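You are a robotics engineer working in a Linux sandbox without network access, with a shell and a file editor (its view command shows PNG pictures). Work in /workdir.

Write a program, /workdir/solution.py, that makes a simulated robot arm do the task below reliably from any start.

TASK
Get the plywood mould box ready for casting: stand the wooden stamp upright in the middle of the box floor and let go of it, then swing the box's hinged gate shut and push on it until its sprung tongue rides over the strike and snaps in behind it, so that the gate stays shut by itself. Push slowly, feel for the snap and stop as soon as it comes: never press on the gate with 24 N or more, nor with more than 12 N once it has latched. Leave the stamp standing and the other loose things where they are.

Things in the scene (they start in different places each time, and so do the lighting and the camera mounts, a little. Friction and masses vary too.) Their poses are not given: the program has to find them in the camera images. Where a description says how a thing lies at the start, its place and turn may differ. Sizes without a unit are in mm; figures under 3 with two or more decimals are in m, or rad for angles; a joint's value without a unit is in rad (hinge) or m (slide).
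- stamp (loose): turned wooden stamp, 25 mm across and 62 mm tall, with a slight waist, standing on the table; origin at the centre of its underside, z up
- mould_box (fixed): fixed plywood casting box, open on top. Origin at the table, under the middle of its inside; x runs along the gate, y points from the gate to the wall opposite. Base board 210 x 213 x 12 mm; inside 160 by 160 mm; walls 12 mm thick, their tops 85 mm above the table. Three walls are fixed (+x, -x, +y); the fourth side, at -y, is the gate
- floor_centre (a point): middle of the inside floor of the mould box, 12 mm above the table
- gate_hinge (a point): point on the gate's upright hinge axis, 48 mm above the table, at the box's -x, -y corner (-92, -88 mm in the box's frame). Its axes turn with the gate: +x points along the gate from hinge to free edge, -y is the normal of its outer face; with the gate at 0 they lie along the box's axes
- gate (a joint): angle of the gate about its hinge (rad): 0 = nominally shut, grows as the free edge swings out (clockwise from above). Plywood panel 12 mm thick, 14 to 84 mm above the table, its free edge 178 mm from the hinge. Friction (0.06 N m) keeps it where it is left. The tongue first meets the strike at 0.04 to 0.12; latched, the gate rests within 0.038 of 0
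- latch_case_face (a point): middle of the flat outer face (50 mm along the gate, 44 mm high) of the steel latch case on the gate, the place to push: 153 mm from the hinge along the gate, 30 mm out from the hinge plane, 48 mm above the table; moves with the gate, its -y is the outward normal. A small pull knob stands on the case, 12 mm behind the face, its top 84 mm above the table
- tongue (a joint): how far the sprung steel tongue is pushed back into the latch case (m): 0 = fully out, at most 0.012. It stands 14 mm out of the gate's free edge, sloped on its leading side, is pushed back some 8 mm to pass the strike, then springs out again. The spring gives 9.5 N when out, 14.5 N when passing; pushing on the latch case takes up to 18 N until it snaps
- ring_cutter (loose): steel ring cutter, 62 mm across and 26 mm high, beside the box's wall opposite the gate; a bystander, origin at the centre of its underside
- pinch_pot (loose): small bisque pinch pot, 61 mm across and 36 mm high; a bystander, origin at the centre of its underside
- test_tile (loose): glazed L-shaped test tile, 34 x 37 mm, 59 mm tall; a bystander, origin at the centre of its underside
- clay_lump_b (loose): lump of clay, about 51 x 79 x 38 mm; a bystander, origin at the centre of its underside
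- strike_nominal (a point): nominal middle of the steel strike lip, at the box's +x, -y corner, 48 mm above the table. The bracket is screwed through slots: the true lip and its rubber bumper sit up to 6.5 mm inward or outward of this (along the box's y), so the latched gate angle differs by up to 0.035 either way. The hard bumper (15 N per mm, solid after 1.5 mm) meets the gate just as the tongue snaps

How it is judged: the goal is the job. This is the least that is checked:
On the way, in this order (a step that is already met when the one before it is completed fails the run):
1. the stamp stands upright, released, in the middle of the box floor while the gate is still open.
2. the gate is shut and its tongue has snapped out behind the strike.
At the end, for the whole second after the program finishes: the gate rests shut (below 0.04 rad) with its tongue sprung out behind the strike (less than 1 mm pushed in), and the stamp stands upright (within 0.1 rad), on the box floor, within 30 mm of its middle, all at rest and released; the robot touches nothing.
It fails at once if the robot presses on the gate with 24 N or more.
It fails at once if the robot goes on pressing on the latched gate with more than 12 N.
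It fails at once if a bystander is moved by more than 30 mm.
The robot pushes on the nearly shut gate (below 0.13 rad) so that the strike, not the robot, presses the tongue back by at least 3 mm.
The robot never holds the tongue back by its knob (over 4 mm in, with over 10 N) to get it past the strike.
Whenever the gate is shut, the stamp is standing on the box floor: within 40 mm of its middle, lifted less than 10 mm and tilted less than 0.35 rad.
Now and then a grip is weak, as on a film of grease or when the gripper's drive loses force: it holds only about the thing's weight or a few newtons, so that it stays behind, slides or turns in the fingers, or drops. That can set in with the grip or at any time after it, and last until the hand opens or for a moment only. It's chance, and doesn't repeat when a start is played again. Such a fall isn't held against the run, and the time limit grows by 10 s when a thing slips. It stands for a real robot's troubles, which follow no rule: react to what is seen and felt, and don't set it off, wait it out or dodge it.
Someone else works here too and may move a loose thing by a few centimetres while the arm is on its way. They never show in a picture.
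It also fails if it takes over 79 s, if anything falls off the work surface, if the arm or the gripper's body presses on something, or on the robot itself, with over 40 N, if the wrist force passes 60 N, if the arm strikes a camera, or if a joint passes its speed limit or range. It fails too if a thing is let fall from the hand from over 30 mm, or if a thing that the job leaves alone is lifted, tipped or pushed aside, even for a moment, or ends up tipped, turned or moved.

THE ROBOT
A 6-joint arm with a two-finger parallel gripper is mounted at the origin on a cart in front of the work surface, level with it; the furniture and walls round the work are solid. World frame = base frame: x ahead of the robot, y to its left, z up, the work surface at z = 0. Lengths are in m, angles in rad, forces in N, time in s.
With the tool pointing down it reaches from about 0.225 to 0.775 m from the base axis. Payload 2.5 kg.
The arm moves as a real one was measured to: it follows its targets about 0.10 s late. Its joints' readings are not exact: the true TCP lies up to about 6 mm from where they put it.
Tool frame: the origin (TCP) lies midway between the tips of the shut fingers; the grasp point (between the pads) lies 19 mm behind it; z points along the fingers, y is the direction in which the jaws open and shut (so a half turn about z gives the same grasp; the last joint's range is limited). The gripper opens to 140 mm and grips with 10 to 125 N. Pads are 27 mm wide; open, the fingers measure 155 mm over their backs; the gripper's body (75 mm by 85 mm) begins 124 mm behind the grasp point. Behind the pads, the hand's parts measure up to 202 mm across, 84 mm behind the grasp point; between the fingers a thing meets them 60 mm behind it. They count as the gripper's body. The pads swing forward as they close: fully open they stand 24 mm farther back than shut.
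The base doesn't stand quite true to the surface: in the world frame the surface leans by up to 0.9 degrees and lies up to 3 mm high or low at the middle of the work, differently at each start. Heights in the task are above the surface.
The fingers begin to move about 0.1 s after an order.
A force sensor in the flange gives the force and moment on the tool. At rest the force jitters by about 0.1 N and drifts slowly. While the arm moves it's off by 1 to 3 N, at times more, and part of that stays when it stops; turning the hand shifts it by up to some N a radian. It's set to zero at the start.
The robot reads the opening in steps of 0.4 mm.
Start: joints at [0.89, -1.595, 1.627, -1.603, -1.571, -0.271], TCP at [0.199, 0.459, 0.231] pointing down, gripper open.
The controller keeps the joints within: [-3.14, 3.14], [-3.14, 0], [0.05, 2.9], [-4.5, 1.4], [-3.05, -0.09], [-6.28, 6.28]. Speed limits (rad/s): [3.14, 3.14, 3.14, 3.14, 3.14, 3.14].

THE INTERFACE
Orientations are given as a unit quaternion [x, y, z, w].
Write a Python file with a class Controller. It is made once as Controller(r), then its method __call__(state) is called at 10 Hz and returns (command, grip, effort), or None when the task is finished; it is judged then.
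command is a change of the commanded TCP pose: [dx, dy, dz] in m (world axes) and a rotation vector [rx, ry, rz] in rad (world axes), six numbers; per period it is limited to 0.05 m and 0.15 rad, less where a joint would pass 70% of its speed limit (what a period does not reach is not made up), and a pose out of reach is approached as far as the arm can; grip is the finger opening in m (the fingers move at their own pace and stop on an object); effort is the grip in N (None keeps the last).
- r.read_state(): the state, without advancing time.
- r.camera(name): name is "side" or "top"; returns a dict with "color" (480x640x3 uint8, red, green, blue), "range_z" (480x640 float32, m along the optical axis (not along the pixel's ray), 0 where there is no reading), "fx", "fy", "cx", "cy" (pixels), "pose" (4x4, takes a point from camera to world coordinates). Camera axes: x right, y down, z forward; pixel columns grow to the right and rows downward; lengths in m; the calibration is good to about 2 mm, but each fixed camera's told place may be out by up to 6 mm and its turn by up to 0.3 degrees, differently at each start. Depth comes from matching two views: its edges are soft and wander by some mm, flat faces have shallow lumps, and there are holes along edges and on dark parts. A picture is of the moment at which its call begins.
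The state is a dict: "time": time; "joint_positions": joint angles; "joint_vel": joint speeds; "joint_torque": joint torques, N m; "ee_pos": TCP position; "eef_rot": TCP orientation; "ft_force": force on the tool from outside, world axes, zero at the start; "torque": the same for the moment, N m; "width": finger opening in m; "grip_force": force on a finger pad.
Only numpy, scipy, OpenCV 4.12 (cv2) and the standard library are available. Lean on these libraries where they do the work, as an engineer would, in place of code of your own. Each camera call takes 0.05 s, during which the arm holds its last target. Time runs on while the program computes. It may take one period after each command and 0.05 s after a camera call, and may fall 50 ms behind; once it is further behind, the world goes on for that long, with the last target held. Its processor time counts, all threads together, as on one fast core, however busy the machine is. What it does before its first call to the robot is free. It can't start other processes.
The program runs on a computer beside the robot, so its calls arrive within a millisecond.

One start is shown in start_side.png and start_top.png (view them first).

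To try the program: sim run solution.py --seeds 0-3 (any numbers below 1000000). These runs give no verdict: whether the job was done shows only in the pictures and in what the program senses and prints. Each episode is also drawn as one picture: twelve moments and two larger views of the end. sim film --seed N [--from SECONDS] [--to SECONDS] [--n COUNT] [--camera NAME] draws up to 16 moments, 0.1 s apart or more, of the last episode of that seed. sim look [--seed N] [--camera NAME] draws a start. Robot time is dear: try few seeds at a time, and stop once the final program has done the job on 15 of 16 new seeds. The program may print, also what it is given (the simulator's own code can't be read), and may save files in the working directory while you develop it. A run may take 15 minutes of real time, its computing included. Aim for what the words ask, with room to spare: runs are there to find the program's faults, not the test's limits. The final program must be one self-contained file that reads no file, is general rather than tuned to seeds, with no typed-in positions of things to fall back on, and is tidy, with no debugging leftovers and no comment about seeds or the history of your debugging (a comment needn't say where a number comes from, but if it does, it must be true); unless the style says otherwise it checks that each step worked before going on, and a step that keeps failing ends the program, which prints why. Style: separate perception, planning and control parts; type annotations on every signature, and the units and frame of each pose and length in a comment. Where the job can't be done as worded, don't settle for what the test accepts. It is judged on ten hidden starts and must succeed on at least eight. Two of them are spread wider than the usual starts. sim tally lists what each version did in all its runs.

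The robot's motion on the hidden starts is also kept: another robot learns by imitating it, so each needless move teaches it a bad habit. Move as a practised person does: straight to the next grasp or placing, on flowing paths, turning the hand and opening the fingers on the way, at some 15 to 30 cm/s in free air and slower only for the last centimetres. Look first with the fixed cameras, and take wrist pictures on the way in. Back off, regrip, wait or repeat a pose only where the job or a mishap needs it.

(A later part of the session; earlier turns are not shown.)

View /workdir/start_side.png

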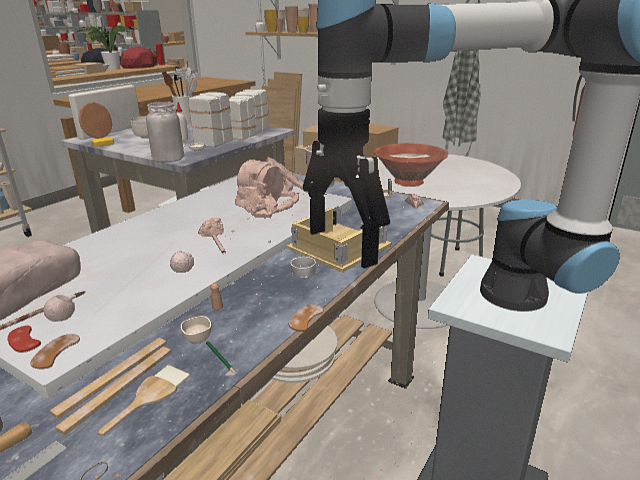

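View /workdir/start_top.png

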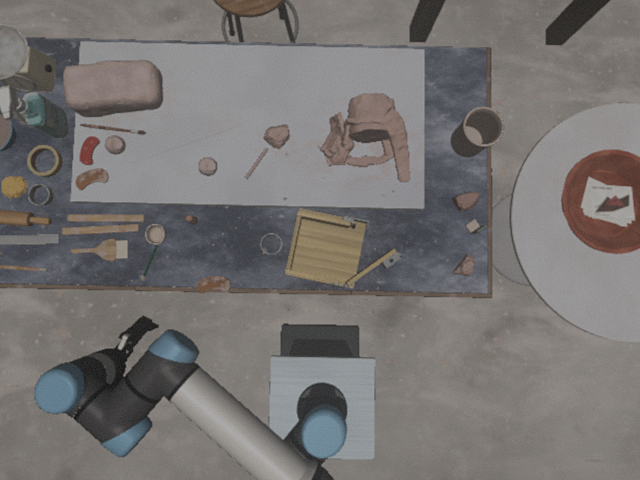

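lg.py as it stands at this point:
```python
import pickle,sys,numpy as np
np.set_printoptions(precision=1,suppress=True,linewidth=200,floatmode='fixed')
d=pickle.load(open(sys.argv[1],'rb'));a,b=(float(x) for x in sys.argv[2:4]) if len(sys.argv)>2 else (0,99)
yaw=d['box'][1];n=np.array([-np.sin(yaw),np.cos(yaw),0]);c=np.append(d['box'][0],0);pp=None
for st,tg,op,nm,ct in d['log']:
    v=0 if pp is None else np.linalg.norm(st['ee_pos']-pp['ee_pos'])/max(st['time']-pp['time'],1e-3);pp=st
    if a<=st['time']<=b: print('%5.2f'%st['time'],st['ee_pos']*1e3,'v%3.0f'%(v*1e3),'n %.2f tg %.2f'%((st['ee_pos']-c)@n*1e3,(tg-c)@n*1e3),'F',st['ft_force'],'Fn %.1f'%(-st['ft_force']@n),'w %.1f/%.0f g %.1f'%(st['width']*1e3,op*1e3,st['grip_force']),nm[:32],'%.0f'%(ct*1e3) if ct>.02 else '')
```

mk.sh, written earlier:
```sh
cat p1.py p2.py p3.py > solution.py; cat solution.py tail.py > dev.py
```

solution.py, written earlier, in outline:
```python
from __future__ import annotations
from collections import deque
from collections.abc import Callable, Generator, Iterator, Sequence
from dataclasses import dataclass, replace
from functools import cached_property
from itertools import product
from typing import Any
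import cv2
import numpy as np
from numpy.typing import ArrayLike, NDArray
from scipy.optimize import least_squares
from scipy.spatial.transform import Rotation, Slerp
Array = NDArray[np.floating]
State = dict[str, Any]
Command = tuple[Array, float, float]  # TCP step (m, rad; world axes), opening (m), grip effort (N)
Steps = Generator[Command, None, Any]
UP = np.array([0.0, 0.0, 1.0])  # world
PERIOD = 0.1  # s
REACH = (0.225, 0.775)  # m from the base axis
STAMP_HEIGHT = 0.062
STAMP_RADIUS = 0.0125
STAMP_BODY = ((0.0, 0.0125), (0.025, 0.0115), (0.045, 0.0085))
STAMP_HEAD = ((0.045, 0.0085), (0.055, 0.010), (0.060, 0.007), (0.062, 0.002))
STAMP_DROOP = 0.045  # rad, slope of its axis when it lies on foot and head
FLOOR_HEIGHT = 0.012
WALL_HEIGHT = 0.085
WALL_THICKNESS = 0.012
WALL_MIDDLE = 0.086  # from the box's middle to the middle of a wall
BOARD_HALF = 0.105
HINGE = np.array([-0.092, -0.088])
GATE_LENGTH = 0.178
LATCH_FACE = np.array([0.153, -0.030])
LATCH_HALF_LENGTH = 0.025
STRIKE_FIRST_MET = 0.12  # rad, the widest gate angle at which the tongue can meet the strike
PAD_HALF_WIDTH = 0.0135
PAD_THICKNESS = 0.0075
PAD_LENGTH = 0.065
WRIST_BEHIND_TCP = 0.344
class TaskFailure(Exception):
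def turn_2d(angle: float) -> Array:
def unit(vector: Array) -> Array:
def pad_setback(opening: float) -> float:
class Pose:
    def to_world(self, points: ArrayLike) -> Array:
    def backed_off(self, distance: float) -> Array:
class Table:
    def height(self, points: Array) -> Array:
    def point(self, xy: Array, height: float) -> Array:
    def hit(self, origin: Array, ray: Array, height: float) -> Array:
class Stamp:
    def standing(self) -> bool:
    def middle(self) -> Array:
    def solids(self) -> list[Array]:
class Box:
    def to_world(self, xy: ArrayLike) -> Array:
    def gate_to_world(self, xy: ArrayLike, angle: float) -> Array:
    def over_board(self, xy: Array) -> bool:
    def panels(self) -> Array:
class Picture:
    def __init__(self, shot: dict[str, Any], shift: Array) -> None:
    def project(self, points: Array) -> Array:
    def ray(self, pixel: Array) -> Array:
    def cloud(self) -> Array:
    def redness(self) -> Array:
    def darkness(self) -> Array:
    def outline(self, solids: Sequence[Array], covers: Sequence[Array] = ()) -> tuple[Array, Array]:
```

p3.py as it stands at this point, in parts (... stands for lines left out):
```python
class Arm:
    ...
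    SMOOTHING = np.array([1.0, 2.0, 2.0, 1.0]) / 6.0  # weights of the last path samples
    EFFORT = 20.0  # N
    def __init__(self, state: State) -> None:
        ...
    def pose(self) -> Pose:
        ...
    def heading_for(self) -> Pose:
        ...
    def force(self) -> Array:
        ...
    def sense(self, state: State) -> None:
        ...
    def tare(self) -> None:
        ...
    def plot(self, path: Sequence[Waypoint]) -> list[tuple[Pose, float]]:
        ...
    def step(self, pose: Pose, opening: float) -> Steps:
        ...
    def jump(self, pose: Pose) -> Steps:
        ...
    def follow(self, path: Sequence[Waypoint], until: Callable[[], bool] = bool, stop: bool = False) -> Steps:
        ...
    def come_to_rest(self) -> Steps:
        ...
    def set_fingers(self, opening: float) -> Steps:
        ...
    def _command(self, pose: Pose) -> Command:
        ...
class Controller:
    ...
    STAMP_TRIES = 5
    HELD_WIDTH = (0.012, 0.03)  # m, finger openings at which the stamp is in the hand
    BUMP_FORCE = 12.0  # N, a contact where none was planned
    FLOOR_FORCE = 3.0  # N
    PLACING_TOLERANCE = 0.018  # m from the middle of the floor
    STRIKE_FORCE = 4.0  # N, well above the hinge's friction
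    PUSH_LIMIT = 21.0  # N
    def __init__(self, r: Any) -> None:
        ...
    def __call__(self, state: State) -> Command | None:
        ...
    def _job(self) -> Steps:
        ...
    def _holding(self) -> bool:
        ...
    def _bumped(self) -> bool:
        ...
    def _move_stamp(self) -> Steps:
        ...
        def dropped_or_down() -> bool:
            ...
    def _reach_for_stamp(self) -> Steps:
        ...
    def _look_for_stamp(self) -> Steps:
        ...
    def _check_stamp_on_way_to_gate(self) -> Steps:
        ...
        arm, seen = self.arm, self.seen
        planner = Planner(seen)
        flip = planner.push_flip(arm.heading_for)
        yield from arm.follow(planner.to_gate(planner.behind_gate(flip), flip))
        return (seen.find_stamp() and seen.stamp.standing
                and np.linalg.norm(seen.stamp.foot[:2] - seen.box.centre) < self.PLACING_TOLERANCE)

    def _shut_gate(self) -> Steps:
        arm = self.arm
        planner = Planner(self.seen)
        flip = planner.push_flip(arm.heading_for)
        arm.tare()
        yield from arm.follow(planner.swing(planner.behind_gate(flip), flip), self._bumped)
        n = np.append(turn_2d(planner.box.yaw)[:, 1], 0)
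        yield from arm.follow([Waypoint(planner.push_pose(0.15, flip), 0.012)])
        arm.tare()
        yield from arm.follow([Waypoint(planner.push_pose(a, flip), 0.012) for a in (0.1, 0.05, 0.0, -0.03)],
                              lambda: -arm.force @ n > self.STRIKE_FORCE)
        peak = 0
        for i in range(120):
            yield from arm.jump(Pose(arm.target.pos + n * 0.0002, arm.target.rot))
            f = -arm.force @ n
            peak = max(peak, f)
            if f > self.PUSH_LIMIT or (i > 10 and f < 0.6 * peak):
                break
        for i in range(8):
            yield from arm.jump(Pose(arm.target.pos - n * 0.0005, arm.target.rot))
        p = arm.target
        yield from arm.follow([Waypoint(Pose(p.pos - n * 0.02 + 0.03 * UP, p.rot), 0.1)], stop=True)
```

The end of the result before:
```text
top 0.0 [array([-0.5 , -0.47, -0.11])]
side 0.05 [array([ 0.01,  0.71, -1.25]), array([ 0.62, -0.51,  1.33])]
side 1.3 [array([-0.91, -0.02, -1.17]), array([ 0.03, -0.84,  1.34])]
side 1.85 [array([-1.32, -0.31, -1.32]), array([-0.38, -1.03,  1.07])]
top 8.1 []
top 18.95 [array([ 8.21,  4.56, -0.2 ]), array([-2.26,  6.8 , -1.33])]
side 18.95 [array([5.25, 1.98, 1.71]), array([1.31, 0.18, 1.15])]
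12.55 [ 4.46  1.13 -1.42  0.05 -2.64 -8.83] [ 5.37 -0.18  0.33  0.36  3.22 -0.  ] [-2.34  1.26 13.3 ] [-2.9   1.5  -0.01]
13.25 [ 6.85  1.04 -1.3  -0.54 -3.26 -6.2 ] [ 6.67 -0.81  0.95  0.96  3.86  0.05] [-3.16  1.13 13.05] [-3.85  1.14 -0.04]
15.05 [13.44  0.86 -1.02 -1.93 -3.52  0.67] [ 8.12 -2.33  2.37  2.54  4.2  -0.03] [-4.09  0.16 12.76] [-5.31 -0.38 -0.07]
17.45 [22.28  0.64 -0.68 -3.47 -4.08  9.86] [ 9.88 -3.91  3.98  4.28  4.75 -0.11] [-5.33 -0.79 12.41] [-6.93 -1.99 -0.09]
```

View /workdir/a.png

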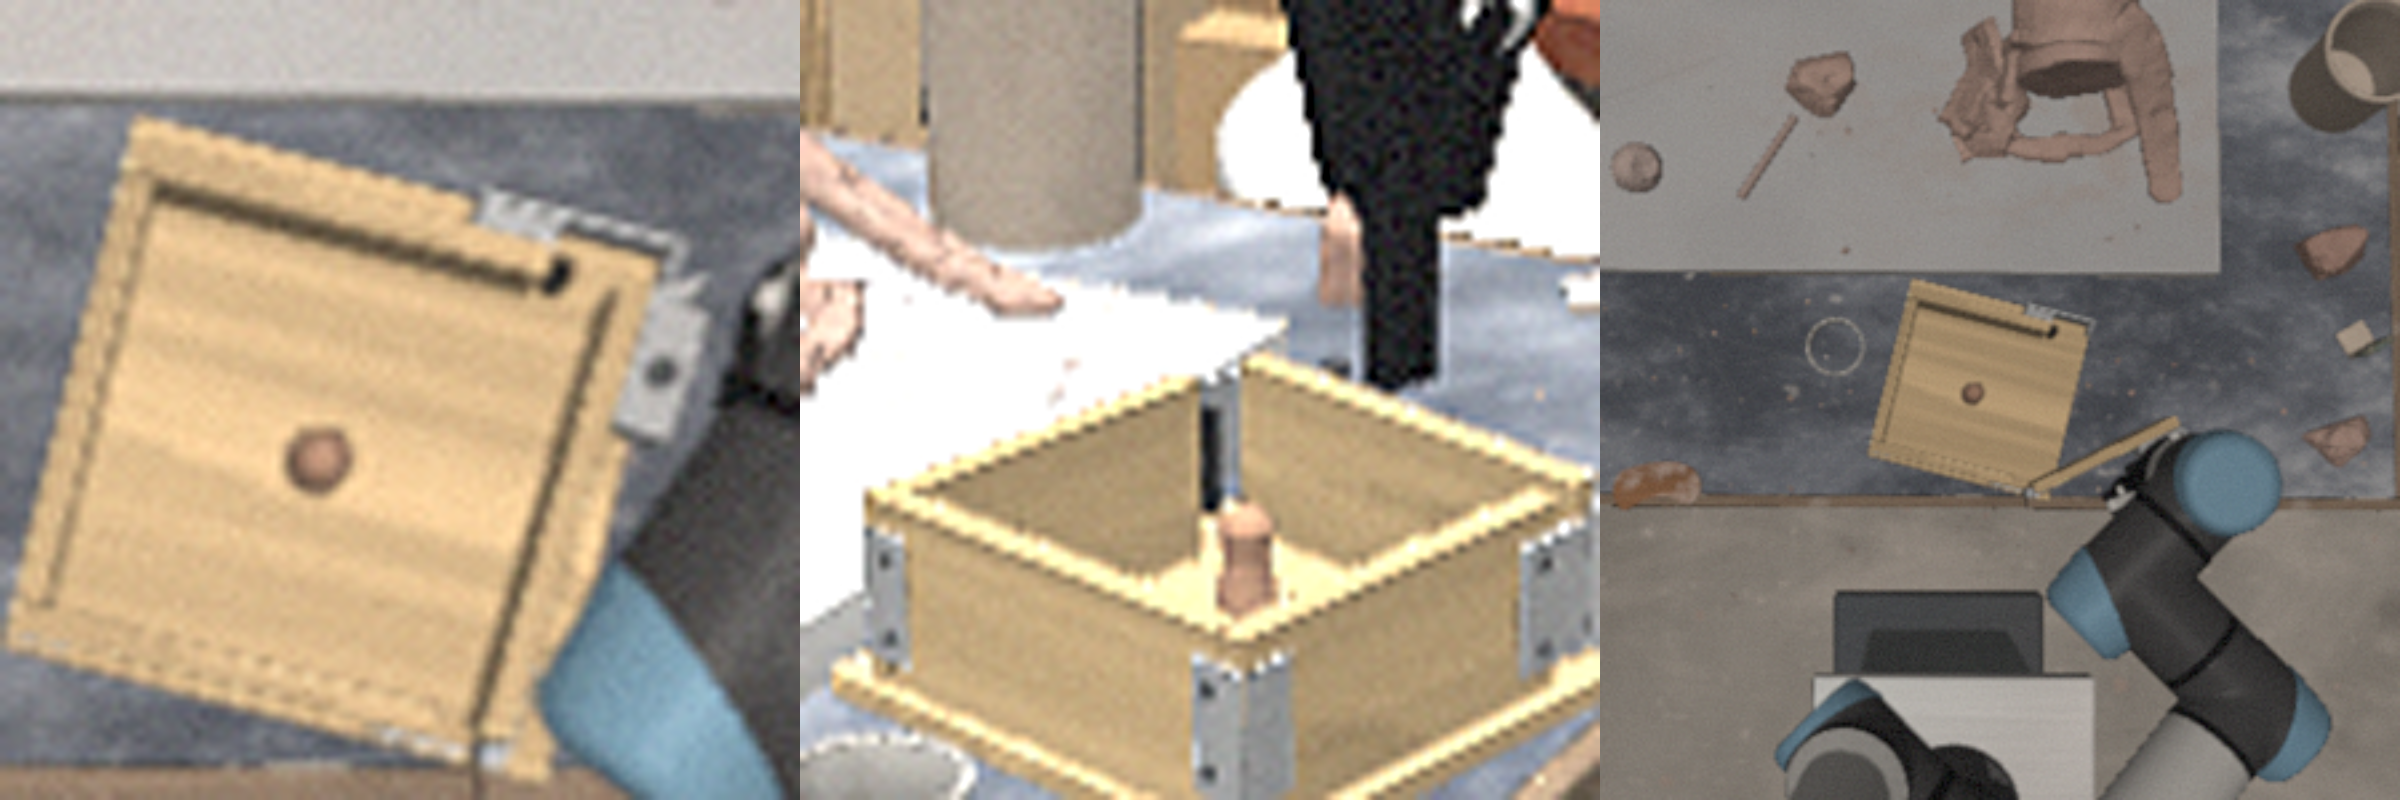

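```bash
cd /workdir; python3 - <<'E'
s=open('p3.py').read()
s=s[:s.index("    def _shut_gate")]+'''    def _shut_gate(self) -> Steps:
        arm = self.arm
        planner = Planner(self.seen)
        flip = planner.push_flip(arm.heading_for)
        yield from arm.follow(planner.swing(planner.behind_gate(flip), flip))
        box = planner.box
        rot = planner.push_pose(-0.05, flip).rot
        n = unit(planner.push_pose(-0.01, flip).pos - planner.push_pose(0.01, flip).pos)
        yield from arm.follow([Waypoint(Pose(planner.push_pose(0.12, flip).pos, rot), 0.02)])
        yield from arm.follow([Waypoint(Pose(planner.push_pose(0.10, flip).pos, rot), 0.012)])
        arm.tare()
        yield from arm.follow([Waypoint(Pose(planner.push_pose(a, flip).pos, rot), 0.012) for a in (0.05, 0.0, -0.03)],
                              lambda: -arm.force @ n > self.STRIKE_FORCE)
        peak = 0
        for i in range(120):
            lat = arm.force - (arm.force @ n) * n
            yield from arm.jump(Pose(arm.target.pos + n * 0.0002 + lat * [2e-5, 2e-5, 0.6e-5], arm.target.rot))
            f = -arm.force @ n
            peak = max(peak, f)
            if f > self.PUSH_LIMIT or (i > 10 and f < peak - 2.5):
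                break
        for i in range(8):
            yield from arm.jump(Pose(arm.target.pos - n * 0.001, arm.target.rot))
        p = arm.target
        yield from arm.follow([Waypoint(Pose(p.pos - n * 0.02 + 0.03 * UP, p.rot), 0.1)], stop=True)
'''
open('p3.py','w').write(s)
E
sh mk.sh; sim run dev.py --seeds 0-1; for f in data/r_0.3996.pkl data/r_0.4160.pkl; do python3 lg.py $f 9.8 30 | cut -c1-130; done
```

```text
seed 0: ran (20.67 s, 0.22 s of it while the program computed)
  peaks (forces smoothed over 0.04 s; joint_speed as a share of its limit): {'wrist_N': 30.79, 'joint_speed': 0.2}
  printed:
    The stamp stands in the box and the gate is latched.
    data/r_0.3996.pkl stamp off centre [-2.2 -3.7] gate 0.86 yaw -0.25
seed 1: ran (18.67 s, 0.22 s of it while the program computed)
  peaks (forces smoothed over 0.04 s; joint_speed as a share of its limit): {'wrist_N': 20.22, 'joint_speed': 0.2}
  printed:
    The stamp stands in the box and the gate is latched.
    data/r_0.4160.pkl stamp off centre [ 0.3 -1.8] gate 0.62 yaw 0.23
seed 0 drawn, picture: /workdir/pics/film_11_0.png
seed 1 drawn, picture: /workdir/pics/film_11_1.png
2 run
 9.87 [ 454.0 -203.1   32.2] v141 n -184.16 tg -166.03 F [ 1.0 -1.5 -0.5] Fn 1.2 w 0.0/0 g 0.2 _shut_gate/follow/step 
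 9.97 [ 463.7 -195.1   32.2] v125 n -174.05 tg -160.09 F [-0.4 -0.5 -1.0] Fn 0.6 w 0.0/0 g 0.2 _shut_gate/follow/step 
10.07 [ 470.8 -188.5   32.3] v 97 n -165.85 tg -156.43 F [ 0.8 -0.1 -0.7] Fn -0.1 w 0.0/0 g 0.2 _shut_gate/follow/step 
10.17 [ 475.4 -183.8   32.3] v 66 n -160.10 tg -154.04 F [-0.3  0.2 -0.5] Fn -0.2 w 0.0/0 g 0.2 _shut_gate/follow/step 
10.27 [ 478.2 -180.7   32.3] v 41 n -156.43 tg -152.22 F [-0.9 -0.8 -0.6] Fn 1.0 w 0.0/0 g 0.2 _shut_gate/follow/step 
10.37 [ 479.9 -178.6   32.3] v 27 n -153.99 tg -150.55 F [-1.0 -1.1 -0.5] Fn 1.3 w 0.0/0 g 0.2 _shut_gate/follow/step 
10.47 [ 481.2 -177.0   32.3] v 21 n -152.12 tg -149.15 F [-0.8 -0.1 -0.3] Fn 0.3 w 0.0/0 g 0.2 _shut_gate/follow/step 
10.57 [ 482.3 -175.6   32.3] v 18 n -150.51 tg -148.03 F [-1.7 -1.0 -0.1] Fn 1.4 w 0.0/0 g 0.2 _shut_gate/follow/step 
10.67 [ 483.2 -174.4   32.3] v 15 n -149.13 tg -147.02 F [-1.4 -0.9  0.3] Fn 1.2 w 0.0/0 g 0.2 _shut_gate/follow/step 
10.77 [ 484.0 -173.5   32.3] v 12 n -148.00 tg -145.96 F [-2.4 -0.6  0.2] Fn 1.2 w 0.0/0 g 0.2 _shut_gate/follow/step 
10.87 [ 484.6 -172.6   32.4] v 11 n -146.95 tg -144.84 F [-2.4 -0.6  0.0] Fn 1.2 w 0.0/0 g 0.2 _shut_gate/follow/step 
10.97 [ 485.3 -171.6   32.4] v 11 n -145.89 tg -143.70 F [-2.3 -0.2 -0.2] Fn 0.8 w -0.0/0 g 0.2 _shut_gate/follow/step 
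11.07 [ 485.9 -170.6   32.3] v 12 n -144.75 tg -142.56 F [-2.4 -0.3 -0.4] Fn 0.9 w -0.0/0 g 0.2 _shut_gate/follow/step 
11.17 [ 486.6 -169.6   32.3] v 12 n -143.62 tg -141.42 F [-3.1 -0.4 -0.5] Fn 1.1 w -0.0/0 g 0.2 _shut_gate/follow/step 
11.27 [ 487.3 -168.6   32.3] v 12 n -142.46 tg -140.28 F [-2.9 -0.4 -0.2] Fn 1.1 w -0.0/0 g 0.2 _shut_gate/follow/step 
11.37 [ 488.0 -167.6   32.3] v 12 n -141.34 tg -139.13 F [-3.0 -0.5 -0.3] Fn 1.2 w -0.0/0 g 0.2 _shut_gate/follow/step 
11.47 [ 488.7 -166.6   32.3] v 12 n -140.19 tg -137.97 F [-2.7 -0.4 -0.8] Fn 1.1 w -0.0/0 g 0.2 _shut_gate/follow/step 
11.57 [ 489.3 -165.6   32.4] v 12 n -139.05 tg -136.81 F [-2.6 -0.1 -0.3] Fn 0.8 w -0.0/0 g 0.2 _shut_gate/follow/step 
11.67 [ 490.0 -164.6   32.4] v 12 n -137.89 tg -135.65 F [-2.6 -0.7 -0.1] Fn 1.3 w -0.0/0 g 0.2 _shut_gate/follow/step 
11.77 [ 490.6 -163.6   32.4] v 12 n -136.72 tg -134.49 F [-2.4 -0.7 -0.2] Fn 1.3 w -0.0/0 g 0.2 _shut_gate/follow/step 
11.87 [ 491.3 -162.5   32.4] v 12 n -135.58 tg -133.33 F [-2.7 -0.6 -0.3] Fn 1.2 w -0.0/0 g 0.2 _shut_gate/follow/step 
11.97 [ 491.6 -161.9   32.4] v  7 n -134.86 tg -133.13 F [-5.8 -4.6  0.1] Fn 6.0 w -0.0/0 g 2.8 _shut_gate/jump 
12.07 [ 491.8 -161.6   32.4] v  4 n -134.49 tg -132.92 F [-7.8 -7.6  0.5] Fn 9.3 w -0.0/0 g 4.3 _shut_gate/jump 
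12.17 [ 491.9 -161.5   32.4] v  1 n -134.37 tg -132.72 F [-8.7 -8.5  0.4] Fn 10.4 w -0.0/0 g 4.9 _shut_gate/jump 
12.27 [ 491.9 -161.4   32.4] v  1 n -134.29 tg -132.51 F [-9.1 -9.6  0.2] Fn 11.6 w -0.0/0 g 5.4 _shut_gate/jump 
12.37 [ 491.9 -161.3   32.4] v  1 n -134.22 tg -132.31 F [ -9.1 -10.2   0.1] Fn 12.2 w -0.0/0 g 5.9 _shut_gate/jump 
12.47 [ 492.0 -161.2   32.4] v  2 n -134.07 tg -132.11 F [ -9.2 -10.3   0.0] Fn 12.3 w -0.0/0 g 6.0 _shut_gate/jump 
12.57 [ 492.1 -161.0   32.4] v  2 n -133.92 tg -131.91 F [ -8.9 -10.5  -0.3] Fn 12.4 w -0.0/0 g 6.1 _shut_gate/jump 
12.67 [ 492.1 -160.9   32.4] v  2 n -133.74 tg -131.70 F [ -9.1 -11.1  -0.4] Fn 13.0 w -0.0/0 g 6.2 _shut_gate/jump 
12.77 [ 492.2 -160.7   32.4] v  2 n -133.55 tg -131.51 F [ -8.8 -11.2  -0.3] Fn 13.0 w -0.0/0 g 6.3 _shut_gate/jump 
12.87 [ 492.3 -160.5   32.4] v  2 n -133.37 tg -131.31 F [ -8.8 -11.4  -0.4] Fn 13.2 w -0.0/0 g 6.4 _shut_gate/jump 
12.97 [ 492.4 -160.3   32.4] v  2 n -133.17 tg -131.11 F [ -8.5 -11.4  -0.2] Fn 13.2 w -0.0/0 g 6.2 _shut_gate/jump 
13.07 [ 492.5 -160.2   32.5] v  2 n -132.99 tg -130.91 F [ -8.1 -11.0  -0.3] Fn 12.7 w -0.0/0 g 6.2 _shut_gate/jump 
13.17 [ 492.6 -160.0   32.5] v  2 n -132.79 tg -130.72 F [ -8.5 -11.1  -0.2] Fn 12.8 w -0.0/0 g 6.3 _shut_gate/jump 
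13.27 [ 492.7 -159.8   32.4] v  2 n -132.59 tg -130.52 F [ -8.7 -11.4  -0.5] Fn 13.2 w -0.0/0 g 6.4 _shut_gate/jump 
13.37 [ 492.7 -159.6   32.5] v  2 n -132.40 tg -130.32 F [ -8.8 -11.6  -0.4] Fn 13.5 w -0.0/0 g 6.4 _shut_gate/jump 
13.47 [ 492.8 -159.5   32.5] v  2 n -132.23 tg -130.12 F [ -9.0 -11.6  -0.5] Fn 13.5 w -0.0/0 g 6.5 _shut_gate/jump 
13.57 [ 492.9 -159.3   32.5] v  2 n -132.05 tg -129.92 F [ -9.2 -11.8  -0.5] Fn 13.7 w -0.0/0 g 6.6 _shut_gate/jump 
13.67 [ 493.0 -159.1   32.5] v  2 n -131.86 tg -129.72 F [ -8.8 -12.1  -0.6] Fn 13.9 w -0.0/0 g 6.7 _shut_gate/jump 
13.77 [ 493.1 -159.0   32.5] v  2 n -131.69 tg -129.53 F [ -8.9 -12.3  -0.4] Fn 14.1 w -0.0/0 g 6.7 _shut_gate/jump 
13.87 [ 493.1 -158.8   32.5] v  2 n -131.51 tg -129.33 F [ -8.9 -11.9  -0.3] Fn 13.8 w -0.0/0 g 6.5 _shut_gate/jump 
13.97 [ 493.2 -158.7   32.5] v  2 n -131.32 tg -129.13 F [ -9.0 -11.9  -0.2] Fn 13.8 w -0.0/0 g 6.6 _shut_gate/jump 
14.07 [ 493.3 -158.5   32.5] v  2 n -131.12 tg -128.93 F [ -8.9 -11.8  -0.4] Fn 13.6 w -0.0/0 g 6.6 _shut_gate/jump 
14.17 [ 493.4 -158.3   32.5] v  2 n -130.95 tg -128.74 F [ -8.9 -11.8  -0.3] Fn 13.7 w -0.0/0 g 6.7 _shut_gate/jump 
14.27 [ 493.5 -158.1   32.5] v  2 n -130.76 tg -128.54 F [ -9.2 -12.4  -0.4] Fn 14.3 w -0.0/0 g 6.7 _shut_gate/jump 
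14.37 [ 493.6 -158.0   32.5] v  2 n -130.56 tg -128.34 F [ -9.1 -12.2  -0.4] Fn 14.1 w -0.0/0 g 6.8 _shut_gate/jump 
14.47 [ 493.7 -157.8   32.5] v  2 n -130.39 tg -128.15 F [ -8.8 -12.6  -0.4] Fn 14.4 w -0.0/0 g 6.9 _shut_gate/jump 
14.57 [ 493.7 -157.6   32.5] v  2 n -130.20 tg -127.95 F [ -9.0 -12.8  -0.3] Fn 14.6 w -0.0/0 g 6.9 _shut_gate/jump 
14.67 [ 493.8 -157.5   32.5] v  2 n -130.01 tg -127.76 F [ -9.0 -12.8  -0.4] Fn 14.7 w -0.0/0 g 7.0 _shut_gate/jump 
14.77 [ 493.9 -157.3   32.5] v  2 n -129.84 tg -127.56 F [ -8.9 -12.6  -0.5] Fn 14.5 w -0.0/0 g 7.0 _shut_gate/jump 
14.87 [ 494.0 -157.1   32.5] v  2 n -129.66 tg -127.36 F [ -9.3 -12.7  -0.6] Fn 14.6 w -0.0/0 g 7.0 _shut_gate/jump 
14.97 [ 494.1 -157.0   32.5] v  2 n -129.47 tg -127.17 F [ -9.3 -12.9  -0.3] Fn 14.9 w -0.0/0 g 7.1 _shut_gate/jump 
15.07 [ 494.1 -156.8   32.5] v  2 n -129.31 tg -126.97 F [ -9.4 -12.9  -0.4] Fn 14.8 w -0.0/0 g 7.1 _shut_gate/jump 
15.17 [ 494.2 -156.6   32.5] v  2 n -129.11 tg -126.77 F [ -9.7 -13.0  -0.2] Fn 15.0 w -0.0/0 g 7.2 _shut_gate/jump 
15.27 [ 494.3 -156.5   32.5] v  2 n -128.94 tg -126.58 F [ -9.5 -13.4  -0.2] Fn 15.3 w -0.0/0 g 7.2 _shut_gate/jump 
15.37 [ 494.4 -156.3   32.5] v  2 n -128.77 tg -126.38 F [ -9.8 -13.8  -0.4] Fn 15.9 w -0.0/0 g 7.4 _shut_gate/jump 
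15.47 [ 494.5 -156.1   32.5] v  2 n -128.57 tg -126.18 F [ -9.8 -14.1  -0.4] Fn 16.1 w -0.0/0 g 7.6 _shut_gate/jump 
15.57 [ 494.5 -156.0   32.5] v  2 n -128.39 tg -125.99 F [ -9.8 -14.1  -0.3] Fn 16.1 w -0.0/0 g 7.6 _shut_gate/jump 
15.67 [ 494.6 -155.8   32.5] v  2 n -128.20 tg -125.79 F [ -9.7 -14.0  -0.4] Fn 16.0 w -0.0/0 g 7.6 _shut_gate/jump 
15.77 [ 494.7 -155.6   32.5] v  2 n -128.01 tg -125.60 F [ -9.7 -14.1  -0.0] Fn 16.0 w -0.0/0 g 7.6 _shut_gate/jump 
15.87 [ 494.8 -155.4   32.5] v  2 n -127.82 tg -125.40 F [-10.0 -13.7  -0.1] Fn 15.8 w -0.0/0 g 7.6 _shut_gate/jump 
15.97 [ 494.9 -155.3   32.5] v  2 n -127.65 tg -125.20 F [ -9.9 -13.7  -0.2] Fn 15.8 w -0.0/0 g 7.6 _shut_gate/jump 
16.07 [ 495.0 -155.1   32.5] v  2 n -127.47 tg -125.00 F [ -9.9 -14.0  -0.2] Fn 16.0 w -0.0/0 g 7.7 _shut_gate/jump 
16.17 [ 495.0 -155.0   32.5] v  2 n -127.30 tg -124.81 F [-10.1 -13.8  -0.1] Fn 15.9 w -0.0/0 g 7.7 _shut_gate/jump 
16.27 [ 495.1 -154.8   32.5] v  2 n -127.13 tg -124.61 F [-10.3 -14.4   0.1] Fn 16.6 w -0.0/0 g 7.8 _shut_gate/jump 
16.37 [ 495.2 -154.6   32.5] v  2 n -126.95 tg -124.41 F [-10.6 -14.7   0.1] Fn 16.9 w -0.0/0 g 8.1 _shut_gate/jump 
16.47 [ 495.3 -154.5   32.5] v  2 n -126.75 tg -124.21 F [-10.7 -14.6  -0.1] Fn 16.8 w -0.0/0 g 8.0 _shut_gate/jump 
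16.57 [ 495.4 -154.3   32.5] v  2 n -126.54 tg -124.02 F [-10.3 -14.3  -0.1] Fn 16.5 w -0.0/0 g 8.0 _shut_gate/jump 
16.67 [ 495.4 -154.1   32.5] v  2 n -126.37 tg -123.82 F [-10.5 -14.4  -0.1] Fn 16.6 w -0.0/0 g 8.0 _shut_gate/jump 
16.77 [ 495.5 -153.9   32.5] v  2 n -126.19 tg -123.62 F [-10.6 -14.6  -0.3] Fn 16.8 w -0.0/0 g 8.0 _shut_gate/jump 
16.87 [ 495.6 -153.8   32.5] v  2 n -126.04 tg -123.42 F [-10.4 -14.6  -0.3] Fn 16.7 w -0.0/0 g 8.1 _shut_gate/jump 
16.97 [ 495.7 -153.6   32.5] v  2 n -125.85 tg -123.23 F [-10.9 -15.5  -0.4] Fn 17.8 w -0.0/0 g 8.4 _shut_gate/jump 
17.07 [ 495.7 -153.5   32.5] v  2 n -125.66 tg -123.03 F [-10.7 -15.4  -0.1] Fn 17.6 w -0.0/0 g 8.4 _shut_gate/jump 
17.17 [ 495.8 -153.3   32.5] v  2 n -125.47 tg -122.83 F [-10.8 -15.3   0.2] Fn 17.5 w -0.0/0 g 8.3 _shut_gate/jump 
17.27 [ 495.9 -153.1   32.5] v  2 n -125.29 tg -122.64 F [-10.8 -15.2  -0.1] Fn 17.4 w -0.0/0 g 8.3 _shut_gate/jump 
17.37 [ 496.0 -153.0   32.5] v  1 n -125.14 tg -122.44 F [-11.0 -15.5  -0.1] Fn 17.7 w -0.0/0 g 8.4 _shut_gate/jump 
17.47 [ 496.0 -152.8   32.5] v  2 n -124.94 tg -122.24 F [-11.2 -16.3  -0.0] Fn 18.6 w -0.0/0 g 8.7 _shut_gate/jump 
17.57 [ 496.1 -152.6   32.5] v  2 n -124.74 tg -122.04 F [-11.4 -15.9  -0.6] Fn 18.2 w -0.0/0 g 8.6 _shut_gate/jump 
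17.67 [ 496.2 -152.4   32.5] v  2 n -124.56 tg -121.85 F [-11.5 -16.0  -0.1] Fn 18.4 w -0.0/0 g 8.5 _shut_gate/jump 
17.77 [ 496.8 -151.3   32.5] v 13 n -123.27 tg -122.81 F [-1.7  1.7 -0.8] Fn -1.2 w -0.0/0 g 0.0 _shut_gate/jump 
17.87 [ 497.2 -150.3   32.5] v 10 n -122.28 tg -123.77 F [-2.0  0.1 -0.1] Fn 0.4 w 0.0/0 g 0.0 _shut_gate/jump 
17.97 [ 496.8 -150.9   32.5] v  7 n -122.94 tg -124.73 F [-1.9  0.2  0.1] Fn 0.3 w 0.0/0 g 0.0 _shut_gate/jump 
18.07 [ 496.3 -151.8   32.4] v 10 n -123.87 tg -125.69 F [-1.7  0.7  0.2] Fn -0.2 w 0.0/0 g 0.0 _shut_gate/jump 
18.17 [ 495.8 -152.6   32.4] v 10 n -124.84 tg -126.65 F [-1.6  0.5 -0.4] Fn -0.1 w 0.0/0 g 0.0 _shut_gate/jump 
18.27 [ 495.3 -153.5   32.4] v 10 n -125.79 tg -127.62 F [-1.9  0.4 -0.5] Fn 0.1 w 0.0/0 g 0.0 _shut_gate/jump 
18.37 [ 494.8 -154.3   32.4] v 10 n -126.75 tg -128.58 F [-1.8  0.1  0.0] Fn 0.4 w 0.0/0 g 0.0 _shut_gate/jump 
18.47 [ 494.3 -155.2   32.4] v 10 n -127.72 tg -129.54 F [-1.5  0.3 -0.3] Fn 0.1 w 0.0/0 g 0.0 _shut_gate/jump 
18.57 [ 493.8 -156.1   32.4] v 10 n -128.68 tg -130.34 F [-1.7  0.7  0.2] Fn -0.2 w 0.0/0 g 0.0 _shut_gate/follow/step 
18.67 [ 493.3 -156.9   32.7] v 10 n -129.58 tg -132.75 F [-1.9  0.6 -0.6] Fn -0.1 w 0.0/0 g 0.0 _shut_gate/follow/step 
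18.77 [ 492.6 -157.9   34.4] v 21 n -130.80 tg -136.75 F [-1.8  0.7 -0.6] Fn -0.2 w 0.0/0 g 0.0 _shut_gate/follow/step 
18.87 [ 491.2 -160.3   38.4] v 48 n -133.39 tg -141.56 F [-1.7  1.0 -1.1] Fn -0.5 w 0.0/0 g 0.0 _shut_gate/follow/step 
18.97 [ 489.1 -163.9   44.6] v 75 n -137.39 tg -145.57 F [-1.9  0.8 -1.1] Fn -0.3 w 0.0/0 g 0.0 _shut_gate/follow/step 
19.07 [ 486.9 -167.9   51.6] v 84 n -141.90 tg -147.98 F [-2.5  0.1 -0.6] Fn 0.5 w 0.0/0 g 0.0 _shut_gate/follow/step 
19.17 [ 485.0 -171.3   57.4] v 70 n -145.63 tg -148.78 F [-1.9  0.4 -0.1] Fn 0.1 w 0.0/0 g 0.0 _shut_gate/follow/step 
19.27 [ 483.8 -173.3   60.9] v 42 n -147.85 tg -148.78 F [-2.2  0.4 -0.5] Fn 0.2 w 0.0/0 g 0.0  
 9.87 [553.6 -58.5  30.6] v 18 n -150.50 tg -148.03 F [2.6 2.3 0.0] Fn -1.6 w 0.0/0 g 0.2 _shut_gate/follow/step 
 9.97 [553.9 -57.1  30.6] v 15 n -149.15 tg -147.02 F [ 2.3  2.4 -0.6] Fn -1.8 w 0.0/0 g 0.2 _shut_gate/follow/step 
10.07 [554.1 -55.9  30.6] v 12 n -148.00 tg -145.96 F [ 2.8  2.7 -0.0] Fn -2.0 w 0.0/0 g 0.2 _shut_gate/follow/step 
10.17 [554.2 -54.8  30.6] v 11 n -146.97 tg -144.84 F [2.3 2.7 0.7] Fn -2.1 w -0.0/0 g 0.2 _shut_gate/follow/step 
10.27 [554.3 -53.6  30.5] v 12 n -145.88 tg -143.70 F [2.4 2.4 0.2] Fn -1.8 w -0.0/0 g 0.2 _shut_gate/follow/step 
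10.37 [554.5 -52.4  30.5] v 12 n -144.77 tg -142.56 F [2.1 2.5 0.1] Fn -1.9 w -0.0/0 g 0.2 _shut_gate/follow/step 
10.47 [554.5 -51.7  30.5] v  7 n -144.08 tg -142.36 F [ 1.0 -2.5 -0.1] Fn 2.6 w -0.0/0 g 2.6 _shut_gate/jump 
10.57 [554.6 -51.3  30.6] v  4 n -143.70 tg -142.16 F [ 0.4 -5.3 -0.5] Fn 5.3 w -0.0/0 g 4.1 _shut_gate/jump 
10.67 [554.6 -51.2  30.6] v  1 n -143.60 tg -141.96 F [ 0.5 -6.4 -0.5] Fn 6.4 w -0.0/0 g 4.7 _shut_gate/jump 
10.77 [554.6 -51.2  30.6] v  1 n -143.53 tg -141.76 F [ 0.7 -7.6 -0.9] Fn 7.6 w -0.0/0 g 5.1 _shut_gate/jump 
10.87 [554.5 -51.0  30.6] v  1 n -143.40 tg -141.57 F [ 0.7 -7.7 -1.1] Fn 7.7 w -0.0/0 g 5.3 _shut_gate/jump 
10.97 [554.5 -51.0  30.6] v  1 n -143.33 tg -141.37 F [ 1.0 -8.7 -1.1] Fn 8.6 w -0.0/0 g 5.8 _shut_gate/jump 
11.07 [554.5 -50.8  30.6] v  1 n -143.19 tg -141.17 F [ 1.1 -8.9 -1.2] Fn 8.9 w -0.0/0 g 5.9 _shut_gate/jump 
11.17 [554.5 -50.6  30.6] v  2 n -143.02 tg -140.98 F [ 1.3 -9.4 -1.2] Fn 9.4 w -0.0/0 g 6.0 _shut_gate/jump 
11.27 [554.5 -50.5  30.6] v  2 n -142.84 tg -140.78 F [ 1.1 -9.5 -1.4] Fn 9.5 w -0.0/0 g 6.1 _shut_gate/jump 
11.37 [554.6 -50.3  30.6] v  2 n -142.68 tg -140.59 F [ 1.2 -9.6 -1.2] Fn 9.6 w -0.0/0 g 6.0 _shut_gate/jump 
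11.47 [554.6 -50.1  30.6] v  2 n -142.48 tg -140.39 F [ 1.4 -9.3 -1.2] Fn 9.3 w -0.0/0 g 6.0 _shut_gate/jump 
11.57 [554.6 -49.9  30.6] v  2 n -142.28 tg -140.20 F [ 1.2 -9.5 -1.3] Fn 9.5 w -0.0/0 g 6.0 _shut_gate/jump 
11.67 [554.6 -49.7  30.6] v  2 n -142.11 tg -140.00 F [ 1.1 -9.9 -1.3] Fn 9.9 w -0.0/0 g 6.1 _shut_gate/jump 
11.77 [554.6 -49.5  30.6] v  2 n -141.93 tg -139.81 F [ 1.2 -9.9 -1.1] Fn 9.9 w -0.0/0 g 6.2 _shut_gate/jump 
11.87 [554.6 -49.3  30.6] v  2 n -141.74 tg -139.61 F [ 1.0 -9.6 -1.0] Fn 9.5 w -0.0/0 g 6.0 _shut_gate/jump 
11.97 [554.6 -49.1  30.6] v  2 n -141.54 tg -139.42 F [ 1.3 -9.9 -1.0] Fn 9.9 w -0.0/0 g 6.1 _shut_gate/jump 
12.07 [554.6 -48.9  30.6] v  2 n -141.36 tg -139.22 F [  1.2 -10.3  -0.9] Fn 10.3 w -0.0/0 g 6.2 _shut_gate/jump 
12.17 [554.6 -48.7  30.6] v  2 n -141.18 tg -139.03 F [  1.1 -10.2  -1.0] Fn 10.2 w -0.0/0 g 6.3 _shut_gate/jump 
12.27 [554.6 -48.6  30.6] v  2 n -141.01 tg -138.83 F [  1.2 -10.2  -1.0] Fn 10.2 w -0.0/0 g 6.4 _shut_gate/jump 
12.37 [554.6 -48.4  30.6] v  2 n -140.83 tg -138.64 F [  1.0 -10.3  -0.8] Fn 10.3 w -0.0/0 g 6.3 _shut_gate/jump 
12.47 [554.6 -48.2  30.6] v  2 n -140.64 tg -138.44 F [  1.1 -10.0  -0.4] Fn 10.0 w -0.0/0 g 6.3 _shut_gate/jump 
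12.57 [554.6 -48.0  30.6] v  2 n -140.45 tg -138.25 F [  1.2 -10.1  -0.4] Fn 10.1 w -0.0/0 g 6.3 _shut_gate/jump 
12.67 [554.6 -47.8  30.6] v  2 n -140.27 tg -138.05 F [  1.0 -10.1  -0.3] Fn 10.1 w -0.0/0 g 6.4 _shut_gate/jump 
12.77 [554.6 -47.6  30.6] v  2 n -140.09 tg -137.85 F [  0.8 -10.4  -0.3] Fn 10.3 w -0.0/0 g 6.5 _shut_gate/jump 
12.87 [554.6 -47.4  30.6] v  2 n -139.91 tg -137.66 F [  1.1 -10.4  -0.6] Fn 10.4 w -0.0/0 g 6.6 _shut_gate/jump 
12.97 [554.6 -47.2  30.6] v  2 n -139.72 tg -137.46 F [  1.2 -10.5  -0.6] Fn 10.5 w -0.0/0 g 6.7 _shut_gate/jump 
13.07 [554.6 -47.1  30.6] v  2 n -139.55 tg -137.27 F [  1.3 -10.9  -0.5] Fn 10.9 w -0.0/0 g 6.7 _shut_gate/jump 
13.17 [554.6 -46.9  30.6] v  2 n -139.38 tg -137.07 F [  1.1 -10.8  -0.5] Fn 10.7 w -0.0/0 g 6.8 _shut_gate/jump 
13.27 [554.6 -46.7  30.6] v  2 n -139.20 tg -136.88 F [  1.3 -10.9  -0.7] Fn 10.9 w -0.0/0 g 6.9 _shut_gate/jump 
13.37 [554.6 -46.5  30.6] v  2 n -139.03 tg -136.69 F [  1.4 -11.2  -0.5] Fn 11.2 w -0.0/0 g 6.9 _shut_gate/jump 
13.47 [554.6 -46.3  30.6] v  2 n -138.84 tg -136.49 F [  1.3 -11.4  -0.4] Fn 11.4 w -0.0/0 g 6.9 _shut_gate/jump 
13.57 [554.6 -46.1  30.6] v  2 n -138.66 tg -136.30 F [  1.3 -11.4  -0.4] Fn 11.3 w -0.0/0 g 6.9 _shut_gate/jump 
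13.67 [554.6 -46.0  30.6] v  2 n -138.48 tg -136.10 F [  1.4 -11.3  -0.5] Fn 11.3 w -0.0/0 g 6.9 _shut_gate/jump 
13.77 [554.6 -45.8  30.6] v  2 n -138.31 tg -135.91 F [  1.3 -11.3  -0.7] Fn 11.3 w -0.0/0 g 6.9 _shut_gate/jump 
13.87 [554.6 -45.6  30.6] v  2 n -138.11 tg -135.72 F [  1.4 -11.3  -0.8] Fn 11.3 w -0.0/0 g 7.0 _shut_gate/jump 
13.97 [554.6 -45.4  30.6] v  2 n -137.95 tg -135.52 F [  0.8 -11.7  -1.0] Fn 11.6 w -0.0/0 g 7.1 _shut_gate/jump 
14.07 [554.6 -45.2  30.6] v  2 n -137.76 tg -135.32 F [  1.0 -12.0  -0.6] Fn 11.9 w -0.0/0 g 7.2 _shut_gate/jump 
14.17 [554.6 -45.0  30.6] v  2 n -137.59 tg -135.13 F [  1.2 -12.0  -0.6] Fn 12.0 w -0.0/0 g 7.3 _shut_gate/jump 
14.27 [554.6 -44.8  30.6] v  2 n -137.40 tg -134.93 F [  1.2 -12.0  -0.7] Fn 12.0 w -0.0/0 g 7.3 _shut_gate/jump 
14.37 [554.6 -44.7  30.6] v  2 n -137.22 tg -134.74 F [  0.9 -12.1  -0.8] Fn 11.9 w -0.0/0 g 7.4 _shut_gate/jump 
14.47 [554.6 -44.5  30.6] v  2 n -137.04 tg -134.54 F [  0.8 -12.0  -0.9] Fn 11.8 w -0.0/0 g 7.4 _shut_gate/jump 
14.57 [554.6 -44.3  30.6] v  2 n -136.85 tg -134.34 F [  0.7 -12.2  -0.7] Fn 12.0 w -0.0/0 g 7.4 _shut_gate/jump 
14.67 [554.6 -44.1  30.6] v  2 n -136.67 tg -134.15 F [  1.1 -12.2  -0.6] Fn 12.1 w -0.0/0 g 7.4 _shut_gate/jump 
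14.77 [554.6 -43.9  30.6] v  2 n -136.48 tg -133.95 F [  1.1 -12.2  -0.6] Fn 12.1 w -0.0/0 g 7.5 _shut_gate/jump 
14.87 [554.6 -43.7  30.6] v  2 n -136.30 tg -133.76 F [  0.9 -12.2  -0.6] Fn 12.1 w -0.0/0 g 7.5 _shut_gate/jump 
14.97 [554.6 -43.5  30.6] v  2 n -136.12 tg -133.56 F [  0.9 -12.3  -0.5] Fn 12.2 w -0.0/0 g 7.5 _shut_gate/jump 
15.07 [554.6 -43.4  30.6] v  2 n -135.95 tg -133.37 F [  0.9 -12.4  -0.4] Fn 12.3 w -0.0/0 g 7.5 _shut_gate/jump 
15.17 [554.6 -43.2  30.6] v  2 n -135.78 tg -133.17 F [  0.8 -12.7  -0.5] Fn 12.5 w -0.0/0 g 7.6 _shut_gate/jump 
15.27 [554.6 -43.0  30.6] v  2 n -135.60 tg -132.97 F [  0.8 -12.9  -0.6] Fn 12.8 w -0.0/0 g 7.7 _shut_gate/jump 
15.37 [554.6 -42.8  30.6] v  2 n -135.40 tg -132.78 F [  1.1 -13.5  -0.5] Fn 13.4 w -0.0/0 g 7.9 _shut_gate/jump 
15.47 [554.6 -42.6  30.6] v  2 n -135.23 tg -132.58 F [  1.1 -13.5  -0.6] Fn 13.4 w -0.0/0 g 7.9 _shut_gate/jump 
15.57 [554.6 -42.4  30.6] v  2 n -135.04 tg -132.39 F [  0.9 -13.3  -0.8] Fn 13.2 w -0.0/0 g 7.9 _shut_gate/jump 
15.67 [554.6 -42.2  30.6] v  2 n -134.86 tg -132.19 F [  0.8 -13.3  -0.7] Fn 13.1 w -0.0/0 g 7.8 _shut_gate/jump 
15.77 [554.6 -40.1  30.4] v 21 n -132.83 tg -133.15 F [ 2.3  4.1 -0.6] Fn -3.4 w -0.0/0 g 0.0 _shut_gate/jump 
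15.87 [554.6 -39.9  30.3] v  3 n -132.58 tg -134.12 F [ 2.0  3.1 -0.2] Fn -2.6 w -0.0/0 g 0.0 _shut_gate/jump 
15.97 [554.6 -40.6  30.3] v  7 n -133.29 tg -135.08 F [1.9 3.4 0.2] Fn -2.8 w -0.0/0 g 0.0 _shut_gate/jump 
16.07 [554.6 -41.6  30.3] v 10 n -134.24 tg -136.04 F [ 1.8  3.3 -0.1] Fn -2.8 w -0.0/0 g 0.0 _shut_gate/jump 
16.17 [554.5 -42.6  30.3] v 10 n -135.19 tg -137.00 F [2.1 3.7 0.3] Fn -3.1 w -0.0/0 g 0.0 _shut_gate/jump 
16.27 [554.4 -43.6  30.3] v 10 n -136.15 tg -137.96 F [2.0 4.0 0.1] Fn -3.5 w -0.0/0 g 0.0 _shut_gate/jump 
16.37 [554.4 -44.6  30.3] v 10 n -137.12 tg -138.92 F [2.0 3.5 0.1] Fn -3.0 w -0.0/0 g 0.0 _shut_gate/jump 
16.47 [554.4 -45.6  30.3] v 10 n -138.08 tg -139.89 F [ 2.2  3.8 -0.1] Fn -3.2 w -0.0/0 g 0.0 _shut_gate/jump 
16.57 [554.3 -46.6  30.3] v 10 n -139.03 tg -140.69 F [ 1.9  3.8 -0.0] Fn -3.3 w -0.0/0 g 0.0 _shut_gate/follow/step 
16.67 [554.2 -47.5  30.6] v 10 n -139.92 tg -143.09 F [2.0 3.8 0.0] Fn -3.2 w -0.0/0 g 0.0 _shut_gate/follow/step 
16.77 [554.1 -48.8  32.3] v 21 n -141.14 tg -147.10 F [ 2.2  3.8 -0.5] Fn -3.2 w -0.0/0 g 0.0 _shut_gate/follow/step 
16.87 [554.0 -51.5  36.3] v 48 n -143.71 tg -151.91 F [ 2.6  4.1 -1.1] Fn -3.4 w -0.0/0 g 0.0 _shut_gate/follow/step 
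16.97 [553.8 -55.6  42.5] v 75 n -147.72 tg -155.92 F [2.0 3.1 0.5] Fn -2.6 w -0.0/0 g 0.0 _shut_gate/follow/step 
17.07 [553.7 -60.3  49.6] v 85 n -152.28 tg -158.32 F [ 1.7  3.7 -0.6] Fn -3.3 w -0.0/0 g 0.0 _shut_gate/follow/step 
17.17 [553.6 -64.2  55.4] v 70 n -156.02 tg -159.12 F [2.5 3.9 0.1] Fn -3.3 w -0.0/0 g 0.0 _shut_gate/follow/step 
17.27 [553.5 -66.5  58.9] v 42 n -158.24 tg -159.12 F [ 2.2  3.1 -0.2] Fn -2.5 w -0.0/0 g 0.0
```

```bash
cd /workdir; cat > end.py <<'E'
import pickle,sys,numpy as np,glob,os
from solution import *
fs=sys.argv[1:];ims=[]
for f in fs:
    d=pickle.load(open(f,'rb'));n,st,c=d['shots'][-2];pic=Picture(c,d['shifts'][n])
    b=Box(*d['box']);u,v=pic.project(np.append(b.to_world([.03,-.04]),.05)).round().astype(int)
    im=cv2.resize(cv2.convertScaleAbs(c['color'][v-38:v+38,u-38:u+38,::-1],alpha=1.4),None,fx=6,fy=6,interpolation=cv2.INTER_CUBIC)
    cv2.putText(im,f[7:13],(5,20),0,.6,(0,0,255),2);ims.append(im)
while len(ims)%4:ims.append(ims[0]*0)
cv2.imwrite('a.png',np.vstack([np.hstack(ims[i:i+4]) for i in range(0,len(ims),4)]))
E
python3 end.py data/r_0.3996.pkl data/r_0.4160.pkl
```

View /workdir/a.png

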